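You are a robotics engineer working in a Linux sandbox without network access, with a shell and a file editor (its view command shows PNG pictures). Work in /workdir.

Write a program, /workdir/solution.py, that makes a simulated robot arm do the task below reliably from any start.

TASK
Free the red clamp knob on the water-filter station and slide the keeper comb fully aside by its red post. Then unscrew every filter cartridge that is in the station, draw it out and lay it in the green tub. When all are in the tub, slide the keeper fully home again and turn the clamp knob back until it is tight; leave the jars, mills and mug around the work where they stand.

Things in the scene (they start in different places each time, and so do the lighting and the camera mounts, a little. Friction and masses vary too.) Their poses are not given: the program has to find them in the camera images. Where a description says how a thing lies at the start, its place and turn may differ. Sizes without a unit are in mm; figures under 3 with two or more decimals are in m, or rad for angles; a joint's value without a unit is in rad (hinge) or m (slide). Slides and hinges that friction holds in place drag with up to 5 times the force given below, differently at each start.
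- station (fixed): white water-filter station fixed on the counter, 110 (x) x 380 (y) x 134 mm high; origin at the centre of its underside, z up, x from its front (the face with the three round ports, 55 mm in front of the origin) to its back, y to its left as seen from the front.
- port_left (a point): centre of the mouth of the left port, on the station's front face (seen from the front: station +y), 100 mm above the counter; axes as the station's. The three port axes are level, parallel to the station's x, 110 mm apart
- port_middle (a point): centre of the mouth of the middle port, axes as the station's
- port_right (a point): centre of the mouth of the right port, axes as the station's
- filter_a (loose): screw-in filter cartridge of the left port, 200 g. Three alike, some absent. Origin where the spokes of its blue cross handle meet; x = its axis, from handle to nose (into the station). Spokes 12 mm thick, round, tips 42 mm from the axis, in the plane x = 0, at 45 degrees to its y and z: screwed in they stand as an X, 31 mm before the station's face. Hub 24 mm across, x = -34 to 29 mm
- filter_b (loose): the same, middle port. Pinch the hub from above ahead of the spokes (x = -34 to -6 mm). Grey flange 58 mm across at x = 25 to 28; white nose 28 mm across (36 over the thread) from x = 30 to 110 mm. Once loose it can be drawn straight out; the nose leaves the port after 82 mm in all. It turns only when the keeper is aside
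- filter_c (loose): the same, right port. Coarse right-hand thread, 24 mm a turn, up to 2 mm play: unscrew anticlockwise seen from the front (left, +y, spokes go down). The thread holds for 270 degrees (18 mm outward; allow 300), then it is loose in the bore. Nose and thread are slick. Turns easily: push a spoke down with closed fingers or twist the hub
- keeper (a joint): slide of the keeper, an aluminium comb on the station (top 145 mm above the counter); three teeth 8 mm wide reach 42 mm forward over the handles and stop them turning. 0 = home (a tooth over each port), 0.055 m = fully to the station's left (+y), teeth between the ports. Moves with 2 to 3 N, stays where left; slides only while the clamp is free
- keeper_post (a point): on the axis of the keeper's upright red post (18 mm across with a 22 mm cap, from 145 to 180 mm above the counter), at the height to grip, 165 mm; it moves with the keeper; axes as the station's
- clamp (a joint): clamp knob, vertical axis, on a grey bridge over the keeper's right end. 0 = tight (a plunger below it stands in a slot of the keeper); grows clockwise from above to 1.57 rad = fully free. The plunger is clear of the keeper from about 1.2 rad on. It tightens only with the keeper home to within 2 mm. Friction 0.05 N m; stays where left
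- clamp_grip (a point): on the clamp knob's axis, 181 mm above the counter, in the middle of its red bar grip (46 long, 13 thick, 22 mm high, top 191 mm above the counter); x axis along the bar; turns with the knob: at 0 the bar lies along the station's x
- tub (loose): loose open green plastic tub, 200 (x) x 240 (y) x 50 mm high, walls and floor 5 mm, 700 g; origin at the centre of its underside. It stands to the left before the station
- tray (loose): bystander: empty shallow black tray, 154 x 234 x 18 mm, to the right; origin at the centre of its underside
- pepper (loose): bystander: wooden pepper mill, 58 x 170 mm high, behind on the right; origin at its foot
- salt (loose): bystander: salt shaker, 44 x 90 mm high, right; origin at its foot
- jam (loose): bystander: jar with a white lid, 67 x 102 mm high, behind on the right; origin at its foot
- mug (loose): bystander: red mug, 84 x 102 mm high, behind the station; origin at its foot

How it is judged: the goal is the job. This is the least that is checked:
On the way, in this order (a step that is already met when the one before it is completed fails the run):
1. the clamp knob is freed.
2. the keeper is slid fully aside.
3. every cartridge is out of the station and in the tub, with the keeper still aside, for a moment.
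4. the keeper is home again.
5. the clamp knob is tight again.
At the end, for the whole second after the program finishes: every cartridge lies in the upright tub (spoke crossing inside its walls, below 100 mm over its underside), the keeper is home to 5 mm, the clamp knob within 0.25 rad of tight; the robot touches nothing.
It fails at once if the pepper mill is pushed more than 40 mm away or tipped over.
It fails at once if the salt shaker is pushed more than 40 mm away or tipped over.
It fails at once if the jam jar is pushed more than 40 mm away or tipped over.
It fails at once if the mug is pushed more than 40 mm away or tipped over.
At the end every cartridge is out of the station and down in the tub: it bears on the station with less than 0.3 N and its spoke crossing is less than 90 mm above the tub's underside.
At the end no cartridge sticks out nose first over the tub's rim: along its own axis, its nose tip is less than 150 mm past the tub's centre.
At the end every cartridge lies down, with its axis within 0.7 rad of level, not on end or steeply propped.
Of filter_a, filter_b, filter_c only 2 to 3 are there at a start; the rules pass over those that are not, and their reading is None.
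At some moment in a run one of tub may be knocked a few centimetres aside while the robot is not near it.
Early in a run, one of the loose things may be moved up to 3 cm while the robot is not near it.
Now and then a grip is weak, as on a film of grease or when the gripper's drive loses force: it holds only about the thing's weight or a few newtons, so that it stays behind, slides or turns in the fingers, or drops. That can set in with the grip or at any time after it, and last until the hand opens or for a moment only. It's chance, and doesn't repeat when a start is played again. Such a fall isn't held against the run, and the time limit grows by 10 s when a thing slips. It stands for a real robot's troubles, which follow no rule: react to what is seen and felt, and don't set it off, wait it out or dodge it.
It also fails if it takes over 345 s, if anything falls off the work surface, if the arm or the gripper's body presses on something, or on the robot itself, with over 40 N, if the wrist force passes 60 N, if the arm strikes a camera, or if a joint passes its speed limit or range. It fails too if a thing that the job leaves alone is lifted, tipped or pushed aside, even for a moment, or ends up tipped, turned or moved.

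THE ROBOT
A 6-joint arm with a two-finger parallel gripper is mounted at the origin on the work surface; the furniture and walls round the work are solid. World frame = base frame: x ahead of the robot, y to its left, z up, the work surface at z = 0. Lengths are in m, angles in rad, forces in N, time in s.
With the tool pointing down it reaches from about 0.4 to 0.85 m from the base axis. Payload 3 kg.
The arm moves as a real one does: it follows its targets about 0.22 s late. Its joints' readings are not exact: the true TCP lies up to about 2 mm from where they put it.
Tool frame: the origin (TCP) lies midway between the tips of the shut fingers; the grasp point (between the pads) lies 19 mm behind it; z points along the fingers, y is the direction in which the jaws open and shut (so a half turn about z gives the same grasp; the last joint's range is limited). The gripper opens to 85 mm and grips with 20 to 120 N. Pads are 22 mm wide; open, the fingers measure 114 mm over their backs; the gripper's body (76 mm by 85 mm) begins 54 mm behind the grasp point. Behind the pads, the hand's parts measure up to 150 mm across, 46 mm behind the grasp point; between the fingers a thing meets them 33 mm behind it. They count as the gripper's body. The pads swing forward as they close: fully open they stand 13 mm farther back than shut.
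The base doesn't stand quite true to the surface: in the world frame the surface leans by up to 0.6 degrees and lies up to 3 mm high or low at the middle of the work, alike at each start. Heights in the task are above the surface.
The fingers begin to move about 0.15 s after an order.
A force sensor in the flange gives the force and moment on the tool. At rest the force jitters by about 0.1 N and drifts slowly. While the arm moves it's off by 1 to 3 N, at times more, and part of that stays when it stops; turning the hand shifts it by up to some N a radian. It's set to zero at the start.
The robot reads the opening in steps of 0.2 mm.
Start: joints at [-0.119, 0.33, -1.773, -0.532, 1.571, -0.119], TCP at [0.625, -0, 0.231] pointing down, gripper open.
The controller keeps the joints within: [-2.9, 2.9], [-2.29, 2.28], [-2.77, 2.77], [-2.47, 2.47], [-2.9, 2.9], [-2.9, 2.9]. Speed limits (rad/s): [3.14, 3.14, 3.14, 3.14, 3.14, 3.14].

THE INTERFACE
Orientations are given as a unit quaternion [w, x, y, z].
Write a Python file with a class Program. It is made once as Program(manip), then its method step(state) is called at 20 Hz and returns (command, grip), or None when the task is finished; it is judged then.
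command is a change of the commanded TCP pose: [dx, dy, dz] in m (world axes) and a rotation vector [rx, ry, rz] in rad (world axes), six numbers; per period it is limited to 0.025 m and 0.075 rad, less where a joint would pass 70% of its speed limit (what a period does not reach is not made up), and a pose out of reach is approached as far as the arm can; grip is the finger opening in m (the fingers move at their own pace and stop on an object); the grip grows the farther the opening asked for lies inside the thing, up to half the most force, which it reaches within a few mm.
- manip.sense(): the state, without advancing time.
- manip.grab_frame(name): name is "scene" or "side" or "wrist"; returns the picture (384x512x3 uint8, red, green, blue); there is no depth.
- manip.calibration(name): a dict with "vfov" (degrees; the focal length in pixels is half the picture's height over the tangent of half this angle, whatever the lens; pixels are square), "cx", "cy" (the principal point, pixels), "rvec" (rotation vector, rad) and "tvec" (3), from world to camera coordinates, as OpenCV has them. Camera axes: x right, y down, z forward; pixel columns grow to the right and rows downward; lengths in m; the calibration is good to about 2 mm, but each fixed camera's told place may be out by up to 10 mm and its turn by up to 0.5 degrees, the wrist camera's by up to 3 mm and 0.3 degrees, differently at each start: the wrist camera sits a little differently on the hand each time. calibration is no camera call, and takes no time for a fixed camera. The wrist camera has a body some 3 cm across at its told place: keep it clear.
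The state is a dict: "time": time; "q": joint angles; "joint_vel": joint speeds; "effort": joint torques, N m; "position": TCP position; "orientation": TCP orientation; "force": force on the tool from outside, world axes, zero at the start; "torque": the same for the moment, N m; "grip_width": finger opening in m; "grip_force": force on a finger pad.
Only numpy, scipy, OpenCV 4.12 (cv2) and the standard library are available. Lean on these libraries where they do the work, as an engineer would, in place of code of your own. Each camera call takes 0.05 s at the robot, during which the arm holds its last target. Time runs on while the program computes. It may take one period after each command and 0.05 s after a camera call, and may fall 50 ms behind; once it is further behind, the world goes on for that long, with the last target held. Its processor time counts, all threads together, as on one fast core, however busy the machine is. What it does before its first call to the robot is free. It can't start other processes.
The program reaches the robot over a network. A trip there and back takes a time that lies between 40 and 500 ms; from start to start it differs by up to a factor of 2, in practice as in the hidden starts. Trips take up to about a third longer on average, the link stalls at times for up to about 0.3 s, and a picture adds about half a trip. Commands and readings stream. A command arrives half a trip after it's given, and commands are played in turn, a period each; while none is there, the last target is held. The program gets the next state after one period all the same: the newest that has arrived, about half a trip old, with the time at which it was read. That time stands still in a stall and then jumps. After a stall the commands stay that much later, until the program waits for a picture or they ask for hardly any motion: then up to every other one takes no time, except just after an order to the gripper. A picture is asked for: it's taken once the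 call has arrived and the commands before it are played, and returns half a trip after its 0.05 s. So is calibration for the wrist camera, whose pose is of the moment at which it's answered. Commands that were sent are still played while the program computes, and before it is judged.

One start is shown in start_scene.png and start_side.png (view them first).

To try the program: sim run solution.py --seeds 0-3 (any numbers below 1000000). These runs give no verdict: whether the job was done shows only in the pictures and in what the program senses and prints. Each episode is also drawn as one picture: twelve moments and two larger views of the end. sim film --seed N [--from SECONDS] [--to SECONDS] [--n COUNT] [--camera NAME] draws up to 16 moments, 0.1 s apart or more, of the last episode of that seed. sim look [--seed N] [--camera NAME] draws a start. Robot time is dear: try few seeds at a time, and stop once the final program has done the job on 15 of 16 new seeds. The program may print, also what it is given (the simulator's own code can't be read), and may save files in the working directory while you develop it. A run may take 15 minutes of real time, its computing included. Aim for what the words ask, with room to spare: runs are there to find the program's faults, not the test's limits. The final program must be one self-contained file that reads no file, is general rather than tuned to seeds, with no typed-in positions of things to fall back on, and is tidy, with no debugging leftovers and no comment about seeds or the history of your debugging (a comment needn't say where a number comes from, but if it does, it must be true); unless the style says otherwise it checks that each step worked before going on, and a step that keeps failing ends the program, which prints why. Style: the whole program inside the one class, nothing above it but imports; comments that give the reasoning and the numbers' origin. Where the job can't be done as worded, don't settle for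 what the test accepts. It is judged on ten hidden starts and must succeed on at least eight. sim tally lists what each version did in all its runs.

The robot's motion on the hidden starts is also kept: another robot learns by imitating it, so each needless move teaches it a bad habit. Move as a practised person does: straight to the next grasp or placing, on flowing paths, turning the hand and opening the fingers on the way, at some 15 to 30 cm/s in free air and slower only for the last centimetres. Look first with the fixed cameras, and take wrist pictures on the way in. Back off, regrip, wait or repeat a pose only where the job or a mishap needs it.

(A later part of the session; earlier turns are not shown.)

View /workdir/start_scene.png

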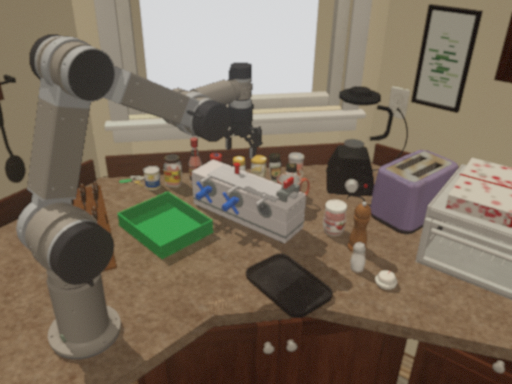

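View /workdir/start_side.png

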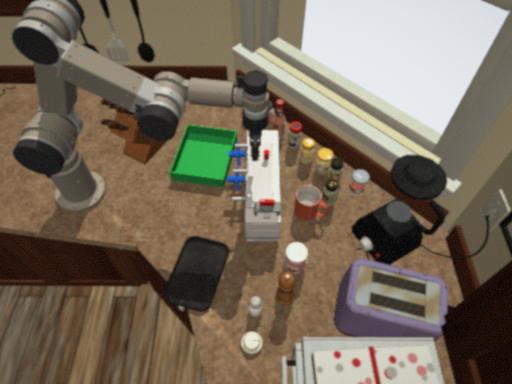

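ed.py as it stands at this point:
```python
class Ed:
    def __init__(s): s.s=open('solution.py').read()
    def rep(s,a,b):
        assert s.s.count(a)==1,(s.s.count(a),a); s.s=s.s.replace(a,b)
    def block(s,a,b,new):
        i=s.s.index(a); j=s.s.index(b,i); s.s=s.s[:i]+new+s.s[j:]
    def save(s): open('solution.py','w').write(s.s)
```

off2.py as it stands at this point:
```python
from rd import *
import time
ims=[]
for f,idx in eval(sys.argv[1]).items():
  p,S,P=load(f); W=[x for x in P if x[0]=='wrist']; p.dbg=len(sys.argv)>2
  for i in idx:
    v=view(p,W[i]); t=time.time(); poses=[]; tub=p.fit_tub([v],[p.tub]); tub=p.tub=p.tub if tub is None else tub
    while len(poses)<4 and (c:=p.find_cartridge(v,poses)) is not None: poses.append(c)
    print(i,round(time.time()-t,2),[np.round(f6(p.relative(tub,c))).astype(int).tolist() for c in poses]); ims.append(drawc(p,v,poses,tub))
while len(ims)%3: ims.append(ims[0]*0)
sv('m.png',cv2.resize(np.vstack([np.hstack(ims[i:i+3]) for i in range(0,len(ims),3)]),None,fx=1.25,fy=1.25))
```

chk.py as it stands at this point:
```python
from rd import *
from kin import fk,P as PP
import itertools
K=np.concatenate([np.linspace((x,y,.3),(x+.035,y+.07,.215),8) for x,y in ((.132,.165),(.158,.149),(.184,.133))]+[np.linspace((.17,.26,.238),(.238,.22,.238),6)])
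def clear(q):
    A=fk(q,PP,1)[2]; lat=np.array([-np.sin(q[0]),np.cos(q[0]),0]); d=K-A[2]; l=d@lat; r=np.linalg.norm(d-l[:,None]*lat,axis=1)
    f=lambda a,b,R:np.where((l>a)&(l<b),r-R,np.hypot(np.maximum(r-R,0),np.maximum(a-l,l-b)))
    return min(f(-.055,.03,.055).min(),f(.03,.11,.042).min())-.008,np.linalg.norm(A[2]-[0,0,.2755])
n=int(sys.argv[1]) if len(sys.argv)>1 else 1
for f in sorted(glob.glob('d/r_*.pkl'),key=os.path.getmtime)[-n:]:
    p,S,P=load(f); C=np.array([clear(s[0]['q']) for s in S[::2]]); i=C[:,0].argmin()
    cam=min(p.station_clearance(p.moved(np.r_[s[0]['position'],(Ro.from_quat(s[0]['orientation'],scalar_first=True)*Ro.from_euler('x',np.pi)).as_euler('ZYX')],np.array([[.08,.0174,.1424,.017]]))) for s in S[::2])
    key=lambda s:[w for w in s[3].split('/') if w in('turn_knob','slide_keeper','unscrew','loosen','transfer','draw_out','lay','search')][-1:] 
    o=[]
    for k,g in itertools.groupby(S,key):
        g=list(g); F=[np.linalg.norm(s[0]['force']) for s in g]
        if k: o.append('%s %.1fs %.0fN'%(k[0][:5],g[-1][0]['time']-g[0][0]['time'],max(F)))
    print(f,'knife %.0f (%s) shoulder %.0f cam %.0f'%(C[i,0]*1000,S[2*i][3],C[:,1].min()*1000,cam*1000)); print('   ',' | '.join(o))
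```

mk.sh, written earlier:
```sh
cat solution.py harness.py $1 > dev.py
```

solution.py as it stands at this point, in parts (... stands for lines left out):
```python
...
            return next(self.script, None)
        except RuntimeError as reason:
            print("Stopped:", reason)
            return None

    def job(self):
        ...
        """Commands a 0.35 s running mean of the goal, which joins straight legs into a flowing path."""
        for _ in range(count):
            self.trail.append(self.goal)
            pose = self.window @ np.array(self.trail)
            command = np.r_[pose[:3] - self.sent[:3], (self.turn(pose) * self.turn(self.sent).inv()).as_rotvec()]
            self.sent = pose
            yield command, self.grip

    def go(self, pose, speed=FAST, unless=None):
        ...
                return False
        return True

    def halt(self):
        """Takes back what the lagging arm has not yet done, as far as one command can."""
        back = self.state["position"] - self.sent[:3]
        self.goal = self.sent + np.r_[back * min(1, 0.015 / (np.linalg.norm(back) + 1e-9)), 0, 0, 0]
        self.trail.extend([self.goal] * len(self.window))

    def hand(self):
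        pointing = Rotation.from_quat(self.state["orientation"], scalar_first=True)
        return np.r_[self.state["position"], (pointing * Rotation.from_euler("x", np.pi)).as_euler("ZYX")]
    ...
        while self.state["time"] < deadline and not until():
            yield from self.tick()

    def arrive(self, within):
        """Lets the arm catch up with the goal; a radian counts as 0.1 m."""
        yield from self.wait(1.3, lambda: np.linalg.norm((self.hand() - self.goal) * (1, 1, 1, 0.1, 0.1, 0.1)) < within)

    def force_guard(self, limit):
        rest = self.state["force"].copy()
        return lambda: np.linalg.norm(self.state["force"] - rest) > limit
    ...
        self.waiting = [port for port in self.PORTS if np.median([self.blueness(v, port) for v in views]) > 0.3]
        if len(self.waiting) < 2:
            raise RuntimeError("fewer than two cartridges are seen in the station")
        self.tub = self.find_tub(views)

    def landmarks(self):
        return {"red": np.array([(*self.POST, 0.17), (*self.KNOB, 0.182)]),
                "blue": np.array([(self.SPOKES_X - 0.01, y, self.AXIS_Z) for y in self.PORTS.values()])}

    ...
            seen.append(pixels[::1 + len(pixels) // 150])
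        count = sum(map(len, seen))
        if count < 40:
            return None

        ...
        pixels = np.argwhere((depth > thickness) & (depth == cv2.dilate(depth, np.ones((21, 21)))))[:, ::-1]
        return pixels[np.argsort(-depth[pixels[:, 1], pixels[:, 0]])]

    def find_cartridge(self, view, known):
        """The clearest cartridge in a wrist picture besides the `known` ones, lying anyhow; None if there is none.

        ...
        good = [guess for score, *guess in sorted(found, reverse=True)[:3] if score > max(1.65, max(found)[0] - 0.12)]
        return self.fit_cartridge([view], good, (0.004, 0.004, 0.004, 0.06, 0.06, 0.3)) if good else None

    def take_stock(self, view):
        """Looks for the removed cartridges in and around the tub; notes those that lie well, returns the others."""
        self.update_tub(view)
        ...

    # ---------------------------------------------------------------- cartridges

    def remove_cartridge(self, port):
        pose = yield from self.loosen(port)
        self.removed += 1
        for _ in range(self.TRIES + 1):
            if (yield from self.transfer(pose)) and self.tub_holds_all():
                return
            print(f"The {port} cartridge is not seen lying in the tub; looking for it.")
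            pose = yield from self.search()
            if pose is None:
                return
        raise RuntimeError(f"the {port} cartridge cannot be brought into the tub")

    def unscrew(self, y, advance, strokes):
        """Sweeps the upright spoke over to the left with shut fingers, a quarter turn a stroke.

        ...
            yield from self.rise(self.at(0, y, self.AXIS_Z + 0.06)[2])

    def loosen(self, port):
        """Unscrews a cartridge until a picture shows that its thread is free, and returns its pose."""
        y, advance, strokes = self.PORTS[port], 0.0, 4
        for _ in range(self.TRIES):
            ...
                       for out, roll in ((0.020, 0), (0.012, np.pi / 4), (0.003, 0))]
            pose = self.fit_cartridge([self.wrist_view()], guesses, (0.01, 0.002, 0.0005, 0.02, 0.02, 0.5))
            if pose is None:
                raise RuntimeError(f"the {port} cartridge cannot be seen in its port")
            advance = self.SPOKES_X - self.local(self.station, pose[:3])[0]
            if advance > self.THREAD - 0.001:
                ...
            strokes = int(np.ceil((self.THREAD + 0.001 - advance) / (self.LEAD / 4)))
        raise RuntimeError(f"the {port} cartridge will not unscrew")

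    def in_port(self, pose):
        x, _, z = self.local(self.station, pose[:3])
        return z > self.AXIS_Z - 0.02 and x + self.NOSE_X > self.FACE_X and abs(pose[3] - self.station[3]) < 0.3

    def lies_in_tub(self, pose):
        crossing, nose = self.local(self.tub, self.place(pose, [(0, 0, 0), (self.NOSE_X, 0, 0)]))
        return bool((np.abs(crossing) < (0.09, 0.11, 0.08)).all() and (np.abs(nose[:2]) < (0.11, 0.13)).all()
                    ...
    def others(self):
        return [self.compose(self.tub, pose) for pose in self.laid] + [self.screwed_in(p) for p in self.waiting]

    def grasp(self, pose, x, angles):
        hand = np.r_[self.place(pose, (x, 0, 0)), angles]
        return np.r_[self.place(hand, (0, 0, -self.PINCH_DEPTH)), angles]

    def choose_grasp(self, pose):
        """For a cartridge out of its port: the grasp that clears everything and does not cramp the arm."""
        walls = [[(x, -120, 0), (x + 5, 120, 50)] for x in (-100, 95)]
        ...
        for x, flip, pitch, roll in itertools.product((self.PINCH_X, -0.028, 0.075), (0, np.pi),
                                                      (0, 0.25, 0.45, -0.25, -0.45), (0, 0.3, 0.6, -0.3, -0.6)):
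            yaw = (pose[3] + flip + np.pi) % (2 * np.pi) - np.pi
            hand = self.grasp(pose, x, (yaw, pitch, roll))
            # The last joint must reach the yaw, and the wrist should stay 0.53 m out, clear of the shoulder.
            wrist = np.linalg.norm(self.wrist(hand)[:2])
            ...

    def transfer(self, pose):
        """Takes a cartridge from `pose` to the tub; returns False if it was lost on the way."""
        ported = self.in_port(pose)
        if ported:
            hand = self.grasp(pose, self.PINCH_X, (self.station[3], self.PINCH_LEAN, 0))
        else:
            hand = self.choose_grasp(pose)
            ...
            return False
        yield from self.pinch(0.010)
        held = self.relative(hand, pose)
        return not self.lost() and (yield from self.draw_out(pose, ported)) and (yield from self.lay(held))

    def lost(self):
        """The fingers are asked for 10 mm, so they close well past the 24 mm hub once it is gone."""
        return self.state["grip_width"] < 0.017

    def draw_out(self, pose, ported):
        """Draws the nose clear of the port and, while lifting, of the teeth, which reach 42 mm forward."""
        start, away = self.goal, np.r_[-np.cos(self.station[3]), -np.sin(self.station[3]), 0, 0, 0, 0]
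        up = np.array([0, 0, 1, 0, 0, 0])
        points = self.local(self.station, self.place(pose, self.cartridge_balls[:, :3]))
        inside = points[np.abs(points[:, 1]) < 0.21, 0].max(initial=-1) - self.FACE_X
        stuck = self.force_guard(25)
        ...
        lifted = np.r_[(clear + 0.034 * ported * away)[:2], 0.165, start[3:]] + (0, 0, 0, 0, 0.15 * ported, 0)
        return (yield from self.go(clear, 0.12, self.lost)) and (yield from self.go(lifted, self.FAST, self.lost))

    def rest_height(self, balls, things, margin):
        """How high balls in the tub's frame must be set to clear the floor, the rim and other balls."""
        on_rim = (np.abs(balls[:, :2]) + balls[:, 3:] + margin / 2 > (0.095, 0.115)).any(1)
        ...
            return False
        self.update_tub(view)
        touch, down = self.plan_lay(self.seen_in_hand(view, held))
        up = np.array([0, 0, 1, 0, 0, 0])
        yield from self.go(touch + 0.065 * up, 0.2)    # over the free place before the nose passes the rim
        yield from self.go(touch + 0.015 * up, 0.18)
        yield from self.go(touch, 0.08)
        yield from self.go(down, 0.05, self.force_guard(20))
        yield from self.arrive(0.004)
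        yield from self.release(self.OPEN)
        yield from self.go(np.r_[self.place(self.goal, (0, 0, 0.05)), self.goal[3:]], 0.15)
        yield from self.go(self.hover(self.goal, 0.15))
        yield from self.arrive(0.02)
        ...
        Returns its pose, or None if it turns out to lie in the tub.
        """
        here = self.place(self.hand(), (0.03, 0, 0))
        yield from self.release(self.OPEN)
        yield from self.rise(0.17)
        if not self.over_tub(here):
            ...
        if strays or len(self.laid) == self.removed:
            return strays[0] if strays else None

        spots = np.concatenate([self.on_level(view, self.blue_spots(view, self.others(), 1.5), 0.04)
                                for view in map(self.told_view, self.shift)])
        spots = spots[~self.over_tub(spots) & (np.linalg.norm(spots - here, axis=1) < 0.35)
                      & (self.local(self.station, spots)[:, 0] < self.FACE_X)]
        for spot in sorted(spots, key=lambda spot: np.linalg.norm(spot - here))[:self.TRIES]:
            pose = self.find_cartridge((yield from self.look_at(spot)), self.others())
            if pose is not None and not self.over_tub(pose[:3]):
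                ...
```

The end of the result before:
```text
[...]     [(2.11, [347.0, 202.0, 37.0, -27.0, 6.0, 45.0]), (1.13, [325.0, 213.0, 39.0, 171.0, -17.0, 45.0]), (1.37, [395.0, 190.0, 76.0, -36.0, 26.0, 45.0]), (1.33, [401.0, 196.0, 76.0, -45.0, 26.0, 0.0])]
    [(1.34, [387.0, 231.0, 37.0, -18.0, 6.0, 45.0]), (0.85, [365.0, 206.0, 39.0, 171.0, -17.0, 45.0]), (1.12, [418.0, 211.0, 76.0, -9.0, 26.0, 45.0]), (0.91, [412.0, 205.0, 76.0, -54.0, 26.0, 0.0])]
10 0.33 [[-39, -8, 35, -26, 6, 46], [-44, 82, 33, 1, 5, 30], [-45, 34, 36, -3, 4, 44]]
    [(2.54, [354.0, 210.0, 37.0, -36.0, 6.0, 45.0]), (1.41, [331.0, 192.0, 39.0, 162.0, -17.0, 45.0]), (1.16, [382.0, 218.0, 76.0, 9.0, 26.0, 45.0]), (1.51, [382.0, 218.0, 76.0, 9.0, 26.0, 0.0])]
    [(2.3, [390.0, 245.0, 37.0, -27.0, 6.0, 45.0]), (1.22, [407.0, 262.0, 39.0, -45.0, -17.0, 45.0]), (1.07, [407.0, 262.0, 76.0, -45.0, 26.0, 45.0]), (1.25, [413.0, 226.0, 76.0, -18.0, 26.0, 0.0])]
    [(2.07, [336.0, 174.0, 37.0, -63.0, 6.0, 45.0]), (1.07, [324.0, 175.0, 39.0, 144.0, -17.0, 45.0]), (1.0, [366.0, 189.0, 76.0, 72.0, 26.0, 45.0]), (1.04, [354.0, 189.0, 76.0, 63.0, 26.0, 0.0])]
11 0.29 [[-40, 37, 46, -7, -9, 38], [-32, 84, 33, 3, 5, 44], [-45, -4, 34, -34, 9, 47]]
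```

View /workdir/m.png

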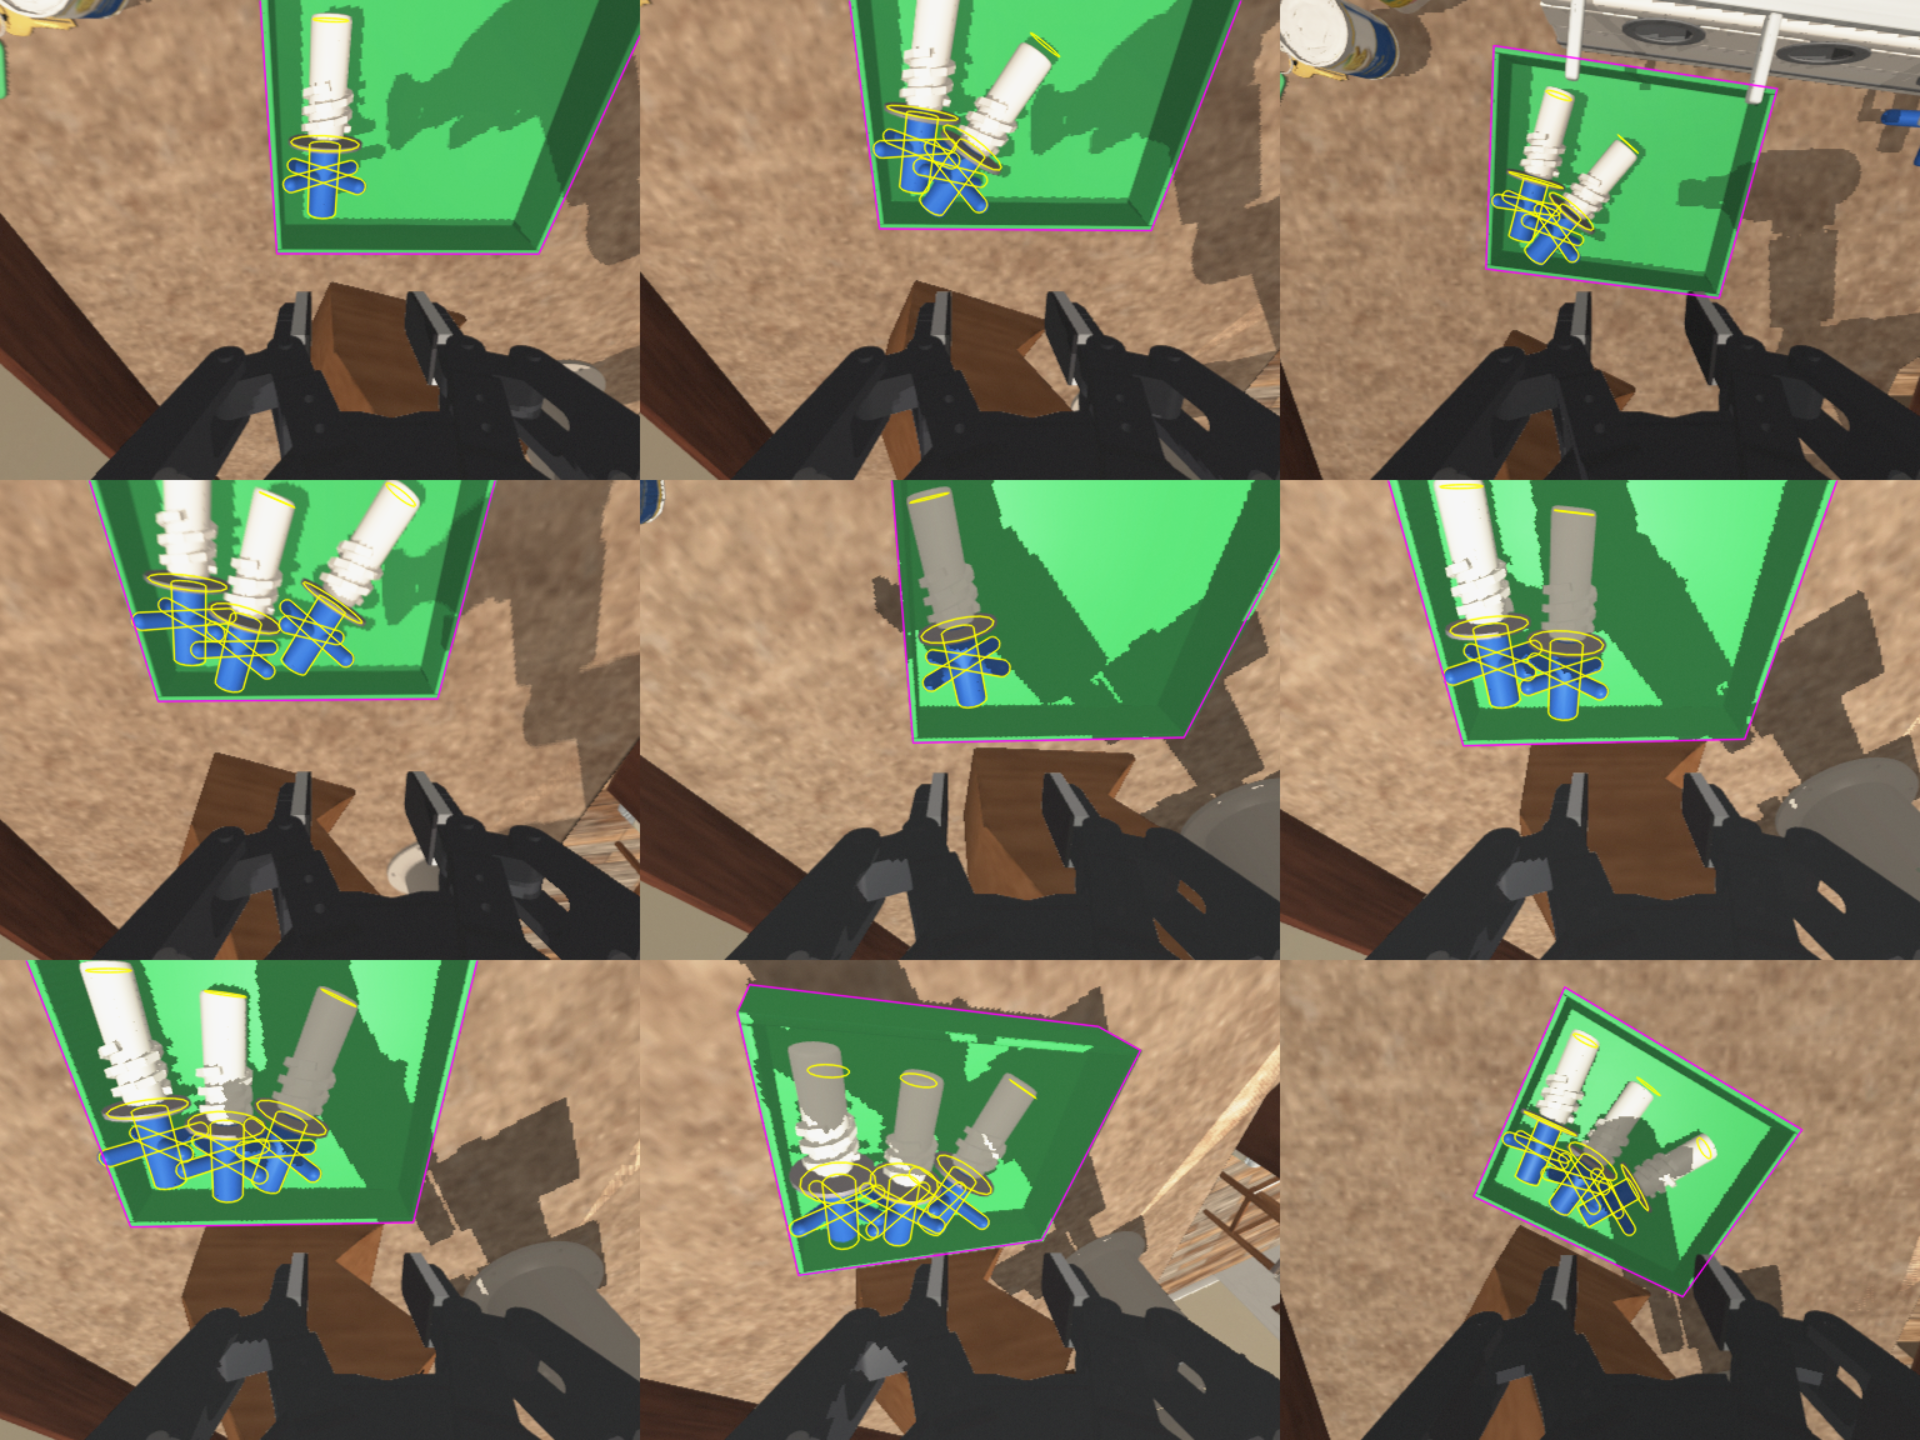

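```bash
cd /workdir && python3 - <<'E'
from ed import Ed
e=Ed()
e.block("            pose = self.window @ np.array(self.trail)","            command = np.r_","""            pose = self.window @ np.array(self.trail)
            # At most 15 mm a period, which the controller never cuts short, so `sent` stays true.
            pose = self.sent + (pose - self.sent) * min(1, 0.015 / (np.linalg.norm((pose - self.sent)[:3]) + 1e-9))
""")
e.block("    def halt(self):","    def hand(self)",'''    def halt(self, lift=0.0):
        """Takes back up to 15 mm of what the lagging arm has not yet done; `lift` makes it recoil upwards."""
        back = self.state["position"] - self.sent[:3]
        self.goal = self.sent + np.r_[back * min(1, 0.015 / (np.linalg.norm(back) + 1e-9)), 0, 0, 0]
        if lift:
            self.goal[2] = self.state["position"][2] + lift
        self.trail.extend([self.goal] * len(self.window))

''')
e.block("    def arrive(","    def force_guard",'''    def lag(self):
        """How far the arm is from its goal; a radian counts as 0.1 m."""
        return np.linalg.norm((self.hand() - self.goal) * (1, 1, 1, 0.1, 0.1, 0.1))

    def arrive(self, within):
        yield from self.wait(1.3, lambda: self.lag() < within)

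''')
e.block("    def find_cartridge","    def take_stock",'''    def likely_poses(self, view, spots):
        """Yields a bonus and poses for each way a cartridge can lie: flat, propped on the rim, or in a port."""
        steps = np.array(list(itertools.product(np.arange(-4, 5) * 0.006, np.arange(-4, 5) * 0.006, [0])))
        for height, pitch, roll in ((0.036, 0.1, 0.78), (0.038, -0.3, 0.78), (0.075, 0.45, 0.78), (0.075, 0.45, 0)):
            places = (self.on_level(view, spots, self.station[2] + height)[:, None] + steps).reshape(-1, 3)
            angles = np.array([(yaw, pitch, roll) for yaw in np.arange(-20, 20) * np.pi / 20])
            axes = Rotation.from_euler("ZYX", angles).apply((1, 0, 0))
            tail, nose = (places[:, None] + x * axes for x in (-0.034, self.NOSE_X))
            flat = pitch == 0.1
            possible = (np.abs(self.local(self.station, nose)[..., :2]) > (0.045, 0.18)).any(2)
            i, j = np.nonzero(possible & (flat | (self.over_tub(tail) != self.over_tub(nose))))
            yield 0 if flat else -0.2, np.c_[places[i], angles[j]]

        # In a port it hangs over the lower lip; the white station behind the nose costs it 0.6 of the score.
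        ports = [y for port, y in self.PORTS.items() if port not in self.waiting]
        y, out, droop, roll = np.array(list(itertools.product(
            ports, np.arange(0.035, 0.11, 0.005), np.arange(0.05, 0.65, 0.08), np.arange(4) * np.pi / 8))).T
        places = np.c_[self.FACE_X - out * np.cos(droop), y, self.AXIS_Z - 0.003 - out * np.sin(droop)]
        yield 0.1, np.c_[self.place(self.station, places), np.full(len(y), self.station[3]), -droop, roll]

    def find_cartridge(self, view, known):
        """The clearest cartridge in a wrist picture besides the `known` ones, lying anyhow; None if there is none.

        Scores a blue-and-white template (at best 2.6); what the fingers or other cartridges hide counts half.
        """
        spots = self.blue_spots(view, known, 3.5)[:4]
        if not len(spots):
            return None
        hidden = (self.covered(view, known) > 0) | (view.image.max(2) < 40)
        maps = {name: cv2.GaussianBlur(np.where(hidden, 0.5, self.colour(view, name)).astype(np.float32), (0, 0), 2)
                for name in ("blue", "white")}
        sides = np.array([(0.7, -0.7), (-0.7, 0.7)])    # level, across a cartridge that lies on two spokes
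        template = [("blue", 0.7, self.spoke_balls[2::3, :3] * 1000),
                    ("blue", 0.6, [(-28, 0, 0), (-15, 0, 0), (0, 0, 0)]),
                    ("blue", -0.2, [(-44, 0, 0)]),
                    ("white", 1.3, [(x, *side) for x in (40, 55, 80, 103) for side in 10 * sides]),
                    ("white", -0.6, [(122, 0, 0)] + [(x, *side) for x in (80, 100) for side in 21 * sides])]
        found = []
        for score, poses in self.likely_poses(view, spots):
            if len(poses):
                turns = Rotation.from_euler("ZYX", poses[:, 3:]).as_matrix()
                for name, weight, points in template:
                    points = poses[:, None, :3] + (turns @ np.transpose(points) / 1000).transpose(0, 2, 1)
                    score = score + weight * self.sample(maps[name], self.project(view, points), 0.5).mean(1)
                found.append((score.max(), *poses[score.argmax()]))
        if getattr(self,'dbg',0): print('   ',[(round(float(f[0]),2),np.round(np.r_[np.multiply(f[1:4],1000),np.degrees(f[4:])]).astype(int).tolist()) for f in found])
        good = [guess for score, *guess in found if score > max(1.65, max(found)[0] - 0.12)]
        return self.fit_cartridge([view], good, (0.004, 0.004, 0.004, 0.06, 0.06, 0.3)) if good else None

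''')
e.rep("""        self.tub = self.find_tub(views)

""","""        self.tub = self.find_tub(views)
        self.scenery = self.blue_places(fixed)    # labels and the like, not to be taken for a dropped cartridge

""")
e.rep("    def likely_poses",'''    def blue_places(self, views):
        """Where the fixed cameras see blue that no known cartridge accounts for, taken to lie on the counter."""
        return np.concatenate([self.on_level(view, self.blue_spots(view, self.others(), 1.5), 0.04) for view in views])

    def likely_poses''')
e.block("        spots = np.concatenate([self.on_level(view, self.blue_spots(view, self.others(), 1.5), 0.04)\n                                for","        for spot in sorted","""        spots = self.blue_places(map(self.told_view, self.shift))
        spots = spots[~self.over_tub(spots) & (np.linalg.norm(spots - here, axis=1) < 0.35)
                      & (cdist(spots, self.scenery).min(1, initial=1) > 0.02)]
""")
e.block("    def remove_cartridge","    def unscrew",'''    def remove_cartridge(self, port):
        pose = yield from self.loosen(port)
        self.removed += 1
        for _ in range(self.TRIES + 2):
            if pose is not None and (yield from self.transfer(pose)) and self.tub_holds_all():
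                return
            print(f"The {port} cartridge is not seen lying in the tub; looking for it.")
            pose = yield from self.search()
            if pose is None:
                return
        raise RuntimeError(f"the {port} cartridge cannot be brought into the tub")

''')
e.rep('''is free, and returns its pose."""''','''is free; returns its pose, or None if it fell."""''')
e.rep('''                raise RuntimeError(f"the {port} cartridge cannot be seen in its port")''','''                return None''')
e.block("    def in_port","    def lies_in_tub",'''    def nose_in_port(self, pose):
        x, y, z = self.local(self.station, self.place(pose, (self.NOSE_X, 0, 0)))
        return x > self.FACE_X and abs(y) < 0.13 and z > self.AXIS_Z - 0.03

''')
e.block("    def grasp(","    def choose_grasp",'''    def grasp(self, pose, x, angles, depth):
        hand = np.r_[self.place(pose, (x, 0, 0)), angles]
        return np.r_[self.place(hand, (0, 0, -depth)), angles]

''')
e.rep("hand = self.grasp(pose, x, (yaw, pitch, roll))","hand = self.grasp(pose, x, (yaw, pitch, roll), 0.011)    # shallow: the tips stay above the tray's rim")
e.rep("        ported = self.in_port(pose)\n","        ported = self.nose_in_port(pose) and pose[4] > -0.2\n")
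e.rep("(self.station[3], self.PINCH_LEAN, 0))","(self.station[3], self.PINCH_LEAN, 0), self.PINCH_DEPTH)")
e.rep("return not self.lost() and (yield from self.draw_out(pose, ported)) and (yield from self.lay(held))","""leave = self.draw_out(pose) if self.nose_in_port(pose) else self.pick_up(pose)
        return not self.lost() and (yield from leave) and (yield from self.lay(held))""")
e.block("    def draw_out","    def rest_height",'''    def shifted(self, pose, away, up):
        """A pose moved away from the station's face and up."""
        return pose + (-away * np.cos(self.station[3]), -away * np.sin(self.station[3]), up, 0, 0, 0)

    def draw_out(self, pose):
        """Draws the nose clear of the port and, while lifting, of the teeth, which reach 42 mm forward."""
        start, stuck = self.goal, self.force_guard(25)
        inside = self.local(self.station, self.place(pose, (self.NOSE_X, 0, 0)))[0] - self.FACE_X
        sag = 0.005 if pose[4] > -0.1 else 0.0    # taken out, so that a level nose runs free in the bore

        def weak():
            """While the bore still carries the cartridge, a failing grip can be renewed without a drop."""
            return self.lost() or stuck() or self.state["grip_force"] < 15

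        lifted = np.r_[self.shifted(start, inside + 0.052, 0)[:2], 0.165, start[3], start[4] + 0.15, start[5]]
        return ((yield from self.go(self.shifted(start, 0.008, 0.6 * sag), 0.025, weak))
                and (yield from self.go(self.shifted(start, max(inside - 0.025, 0.008), sag), 0.12, weak))
                and (yield from self.go(self.shifted(start, inside + 0.018, sag), 0.12, self.lost))
                and (yield from self.go(lifted, self.FAST, self.lost)))

    def pick_up(self, pose):
        """Lifts a fallen cartridge, backing out from under the teeth and handles as far as it must."""
        start = self.goal
        balls = np.r_[self.moved(pose, self.cartridge_balls), self.moved(start, self.hand_balls(0.024))]
        room = min(0.006, self.station_clearance(balls) - 0.001)

        def free(away, height):
            steps = [np.r_[self.shifted(np.zeros(6), away, up)[:3], 0] for up in np.linspace(0, height, 8)]
            return self.station_clearance(np.concatenate([balls + step for step in steps])) > room

        first = next((up for up in (0.06, 0.04, 0.02) if free(0, up)), 0.005)
        back = next((away for away in np.arange(7) * 0.02 if free(away, 0.15)), 0.14)
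        return ((yield from self.go(self.shifted(start, 0, first), 0.1, self.lost))
                and (yield from self.go(self.shifted(start, back, first), 0.12, self.lost))
                and (yield from self.go(self.shifted(start, back, 0.18 - start[2]), 0.2, self.lost)))

''')
e.block("        up = np.array([0, 0, 1, 0, 0, 0])\n        yield from self.go(touch + 0.065","        yield from self.release(self.OPEN)\n        yield from self.go(np.r_[self.place",'''        pressing = self.force_guard(20)

        def mishap():
            return self.lost() or pressing()

        # It is over the free place before its nose passes the rim.
        legs = (self.shifted(touch, 0, 0.065), 0.2), (self.shifted(touch, 0, 0.015), 0.16), (touch, 0.06), (down, 0.05)
        for pose, speed in legs:
            if not (yield from self.go(pose, speed, mishap)):
                break
        yield from self.wait(1.3, lambda: self.lag() < 0.004 or mishap())
        if self.lost():
            self.halt(lift=0.03)    # the empty fingers must not come down on what they dropped
        elif pressing():
            self.halt()
''')
e.save()
E
python3 off2.py "{'d/keep3.pkl':[1,4,6,10,12],'d/keep2.pkl':[1,4,9,11]}" 1 | cut -c1-220
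cat > inj.py <<'E'

class Program(Program):
    # faults.txt: list of (cartridge number, attempt, phase, delay s, opening, duration s)
    def __init__(s,m):
        super().__init__(m); s._F=eval(open('/workdir/faults.txt').read()); s._try={}; s._n={}; s.dbg=1
    def transfer(s,p):
        s._try[s.removed]=s._try.get(s.removed,0)+1
        print('%.1f transfer'%s.state['time'],_f(s.relative(s.station,p)))
        return (yield from super().transfer(p))
    def step(s,st):
        r=super().step(st)
        if r is None: return r
        w=s._where()
        for i,(c,a,ph,dl,op,du) in enumerate(s._F):
            if i in s._n or (s.removed==c and s._try.get(c,0)==a and ph in w):
                s._n[i]=s._n.get(i,-1)+1; t=s._n[i]*.05
                if dl<=t<dl+du and r[1]<op:
                    if t<dl+.05: print('%.1f FAULT'%st['time'],i)
                    r=(r[0],op)
        return r
E
echo "[(1,1,'draw_out',0.2,.027,.75),(2,1,'draw_out',0.95,.027,.3),(3,1,'lay',0.2,.027,.3)]" > faults.txt; sh mk.sh inj.py; sim run dev.py --seeds 5; python3 chk.py 1
```

```text
    [(1.78, [507, -16, 37, 45, 6, 45]), (1.51, [516, 144, 39, -54, -17, 45]), (1.45, [513, 138, 76, -36, 26, 45]), (1.41, [508, 138, 76, -36, 26, 0]), (1.99, [541, 22, 96, -7, -3, 45])]
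    [(1.74, [493, 124, 37, -27, 6, 45]), (1.51, [516, 144, 39, -54, -17, 45]), (1.45, [513, 138, 76, -36, 26, 45]), (1.41, [508, 138, 76, -36, 26, 0]), (1.97, [535, 133, 95, -7, -3, 0])]
    [(1.33, [615, 350, 37, 0, 6, 45]), (0.53, [594, 343, 39, -135, -17, 45]), (0.49, [607, 316, 76, -135, 26, 45]), (0.51, [590, 340, 76, -135, 26, 0]), (1.1, [516, -86, 70, -7, -30, 22])]
1 0.39 [[124, -136, 93, -7, 13, 63], [94, -21, 94, 4, -5, 0]]
    [(1.81, [492, -148, 37, -18, 6, 45]), (1.49, [502, 37, 39, -54, -17, 45]), (1.43, [498, 32, 76, -36, 26, 45]), (1.39, [493, 29, 76, -36, 26, 0]), (2.05, [528, -88, 96, -7, -3, 45])]
    [(2.23, [449, 248, 37, -18, 6, 45]), (1.49, [502, 37, 39, -54, -17, 45]), (1.6, [486, 206, 76, 0, 26, 45]), (1.53, [486, 206, 76, 0, 26, 0]), (1.88, [517, 25, 95, -7, -3, 68])]
    [(1.73, [477, 13, 37, -18, 6, 45]), (1.49, [502, 37, 39, -54, -17, 45]), (1.43, [498, 32, 76, -36, 26, 45]), (1.39, [493, 29, 76, -36, 26, 0]), (1.88, [517, 25, 95, -7, -3, 68])]
4 0.43 [[87, -235, 94, 3, -4, 47], [-36, 87, 33, -9, 4, 45], [64, -119, 94, -1, -5, 90]]
    [(2.54, [432, 217, 37, -45, 6, 45]), (1.58, [415, 223, 39, -36, -17, 45]), (1.16, [449, 230, 76, 18, 26, 45]), (1.43, [473, 242, 76, -90, 26, 0]), (1.1, [541, 22, 96, -7, -3, 0])]
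    [(2.1, [454, 241, 37, -18, 6, 45]), (1.16, [472, 259, 39, -36, -17, 45]), (1.0, [468, 263, 76, -45, 26, 45]), (1.24, [469, 258, 76, -36, 26, 0]), (1.1, [541, 22, 96, -7, -3, 0])]
6 0.25 [[-50, 55, 47, -33, -1, 40], [-32, 84, 37, -9, 6, 46]]
    [(1.94, [423, 213, 37, -36, 6, 45]), (1.18, [413, 217, 39, -36, -17, 45]), (1.04, [450, 197, 76, 54, 26, 45]), (1.0, [450, 180, 76, 81, 26, 0]), (1.91, [508, -85, 95, -7, -3, 0])]
    [(1.98, [422, 215, 37, -36, 6, 45]), (1.18, [413, 217, 39, -36, -17, 45]), (1.1, [413, 199, 76, -27, 26, 45]), (1.0, [450, 180, 76, 81, 26, 0]), (1.02, [503, -85, 95, -7, -3, 0])]
10 0.3 [[65, -230, 92, 0, -4, 0], [-61, 59, 34, -34, 3, 46]]
    [(2.5, [424, 210, 37, -27, 6, 45]), (1.76, [413, 215, 39, -27, -17, 45]), (1.1, [464, 202, 76, 45, 26, 45]), (1.2, [470, 250, 76, -63, 26, 0]), (1.1, [556, 131, 87, -7, -17, 0])]
    [(2.29, [425, 146, 37, -36, 6, 45]), (1.26, [466, 252, 39, -63, -17, 45]), (1.24, [446, 158, 76, 126, 26, 45]), (1.14, [434, 158, 76, 117, 26, 0]), (1.1, [556, 131, 87, -7, -17, 0])]
    [(1.97, [453, 241, 37, -18, 6, 45]), (1.26, [466, 252, 39, -63, -17, 45]), (1.06, [458, 220, 76, -171, 26, 45]), (1.04, [469, 257, 76, -54, 26, 0]), (1.1, [556, 131, 87, -7, -17, 0])]
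12 0.45 [[-59, 50, 37, -20, 4, 45], [-45, -13, 35, -32, 4, 45], [-35, 85, 34, -9, 5, 44]]
    [(1.61, [538, -39, 37, 54, 6, 45]), (1.36, [513, 90, 39, -144, -17, 45]), (1.14, [520, 112, 76, -36, 26, 45]), (1.02, [518, 111, 76, -27, 26, 0]), (2.12, [542, 103, 95, 0, -3, 0])]
    [(1.61, [538, -39, 37, 54, 6, 45]), (0.36, [532, -32, 39, 144, -17, 45]), (0.31, [541, 1, 76, 144, 26, 45]), (0.16, [541, 1, 76, 153, 26, 0]), (2.05, [564, -7, 91, 0, -12, 68])]
    [(1.09, [620, 367, 37, 90, 6, 45]), (-0.04, [573, 323, 39, -117, -17, 45]), (0.14, [582, 308, 76, -117, 26, 45]), (0.08, [588, 308, 76, -126, 26, 0]), (1.1, [562, -117, 73, 0, -35, 22])]
1 0.28 [[151, 14, 93, 24, -5, 1], [222, -83, 92, 28, -4, 51]]
    [(2.03, [546, -174, 37, -9, 6, 45]), (1.14, [512, -4, 39, 153, -17, 45]), (0.91, [538, 6, 76, 135, 26, 45]), (1.01, [498, 0, 76, 153, 26, 0]), (2.15, [543, -7, 96, 0, -3, 0])]
    [(2.26, [406, 238, 37, -9, 6, 45]), (1.17, [405, 271, 39, -54, -17, 45]), (1.56, [439, 212, 76, 0, 26, 45]), (1.57, [438, 212, 76, 9, 26, 0]), (2.01, [565, -117, 91, 0, -12, 68])]
    [(2.03, [546, -174, 37, -9, 6, 45]), (2.01, [565, -117, 91, 0, -12, 68])]
4 0.39 [[200, -85, 93, 25, -4, 0], [-33, 77, 37, 11, 3, 45], [271, -182, 92, 29, -4, 48]]
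    [(2.51, [356, 209, 37, -36, 6, 45]), (1.23, [333, 220, 39, -36, -17, 45]), (1.5, [407, 218, 76, -18, 26, 45]), (1.49, [383, 200, 76, 27, 26, 0]), (1.0, [562, 103, 96, 0, -3, 0])]
    [(2.3, [385, 251, 37, -27, 6, 45]), (1.28, [398, 262, 39, -54, -17, 45]), (1.32, [405, 215, 76, -18, 26, 45]), (1.32, [405, 215, 76, -18, 26, 0]), (1.0, [562, 103, 96, 0, -3, 0])]
    [(2.21, [345, 168, 37, -54, 6, 45]), (1.1, [321, 180, 39, 153, -17, 45]), (1.0, [356, 165, 76, 117, 26, 45]), (0.96, [366, 135, 76, -45, 26, 0]), (1.0, [562, 103, 96, 0, -3, 0])]
9 0.41 [[-41, 34, 39, -6, 2, 47], [-31, 85, 34, 3, 5, 46], [-34, -6, 38, -22, 4, 44]]
    [(2.54, [354, 210, 37, -36, 6, 45]), (1.41, [331, 192, 39, 162, -17, 45]), (1.16, [382, 218, 76, 9, 26, 45]), (1.51, [382, 218, 76, 9, 26, 0]), (1.1, [562, 103, 96, 0, -3, 0])]
    [(2.3, [390, 245, 37, -27, 6, 45]), (1.22, [407, 262, 39, -45, -17, 45]), (1.07, [407, 262, 76, -45, 26, 45]), (1.25, [413, 226, 76, -18, 26, 0]), (1.1, [562, 103, 96, 0, -3, 0])]
    [(2.07, [336, 174, 37, -63, 6, 45]), (1.07, [324, 175, 39, 144, -17, 45]), (1.0, [366, 189, 76, 72, 26, 45]), (1.04, [354, 189, 76, 63, 26, 0]), (1.1, [562, 103, 96, 0, -3, 0])]
11 0.41 [[-40, 37, 46, -7, -9, 38], [-32, 84, 33, 3, 5, 44], [-45, -4, 34, -34, 9, 47]]
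seed 5: ran (73.19 s, 1.43 s of it while the program computed)
  peaks (forces smoothed over 0.04 s; joint_speed as a share of its limit): {'wrist_N': 23.44, 'joint_speed': 0.42}
  printed:
    /workdir/d/r_675_31.pkl [675, 31, 1, -4, 0, 0] [469, 155, 0, -18, 0, 0] ['middle', 'right']
    20.7 middle out [-21.9   1.6  -4.9] spin -1
    20.7 transfer [-108, 2, 95, -1, -4, 0]
    22.7 FAULT 0
    The middle cartridge is not seen lying in the tub; looking for it.
        [(1.23, [614, 355, 37, 27, 6, 45]), (0.98, [546, 44, 39, 153, -17, 45]), (0.9, [559, 48, 76, 144, 26, 45]), (1.14, [565, 60, 76, -54, 26, 0]), (2.08, [565, 39, 95, -4, -3, 0])]
    24.9 transfer [-111, -1, 91, 0, -3, 6]
       held [23, 0, 23, 0, -17, 6] [22, 0, 25, 1, -19, 7]  tub [506, 141, 0, 6, 0, 0]
        [(2.54, [464, 216, 37, 9, 6, 45]), (1.13, [464, 240, 39, -18, -17, 45]), (1.05, [465, 243, 76, -18, 26, 45]), (1.15, [496, 219, 76, 9, 26, 0]), (0.91, [585, 38, 96, -4, -3, 45])]
       stock 33.9 [[-35, 79, 33, 2, 5, 44]] strays []
    45.4 right out [-22.1   2.   -5. ] spin -0
    45.4 transfer [-108, -108, 95, -1, -4, 0]
    48.3 FAULT 1
    The right cartridge is not seen lying in the tub; looking for it.
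        [(2.37, [503, -54, 37, -9, 6, 45]), (0.86, [494, -67, 39, 99, -17, 45]), (0.68, [508, -64, 76, 72, 26, 45]), (0.84, [508, -64, 76, 72, 26, 0]), (1.53, [509, -67, 76, -4, -12, 22])]
    50.6 transfer [-165, -105, 40, 0, 1, 40]
       grasp [502, -61, 40, -5, 1, 40] [473, -52, 32, -5, 14, 34]
       grasp [502, -61, 43, -5, 15, 0] [472, -58, 40, -5, 14, 0]
       held [28, 0, 11, 0, 0, 0] [31, -5, 11, -11, -4, 1]  tub [506, 141, 0, 6, 0, 0]
        [(2.48, [465, 216, 37, 9, 6, 45]), (1.26, [437, 155, 39, 9, -17, 45]), (1.18, [482, 184, 76, 54, 26, 45]), (1.41, [477, 184, 76, 54, 26, 0]), (1.1, [571, -71, 69, -4, -35, 0])]
        [(2.29, [454, 161, 37, 0, 6, 45]), (1.27, [437, 167, 39, 0, -17, 45]), (1.08, [449, 170, 76, 81, 26, 45]), (1.12, [473, 170, 76, 72, 26, 0]), (1.1, [571, -71, 69, -4, -35, 0])]
       stock 62.0 [[-35, 79, 34, 3, 6, 45], [-51, 26, 36, -4, 5, 45]] strays []
    Done: 2 cartridges in the tub, keeper home, clamp tight.
seed 5 drawn, picture: /workdir/pics/film_39_5.png
1 run
d/r_675_31.pkl knife 99 (transfer/transfer/lay/go) shoulder 266 cam 7
    turn_ 5.7s 15N | slide 4.1s 14N | unscr 9.5s 6N | loose 1.0s 3N | trans 1.9s 4N | draw_ 0.5s 11N | searc 1.7s 4N | trans 2.7s 4N | draw_ 1.3s 19N | lay 4.6s 5N | unscr 10.4s 8N | loose 1.1s 5N | trans 2.1s 3N | draw_ 1.3s 15N | lay 0.2s 4N | searc 1.4s 4N | trans 6.4s 5N | lay 4.9s 16N | slide 4.0s 24N | turn_ 5.5s 10N
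```

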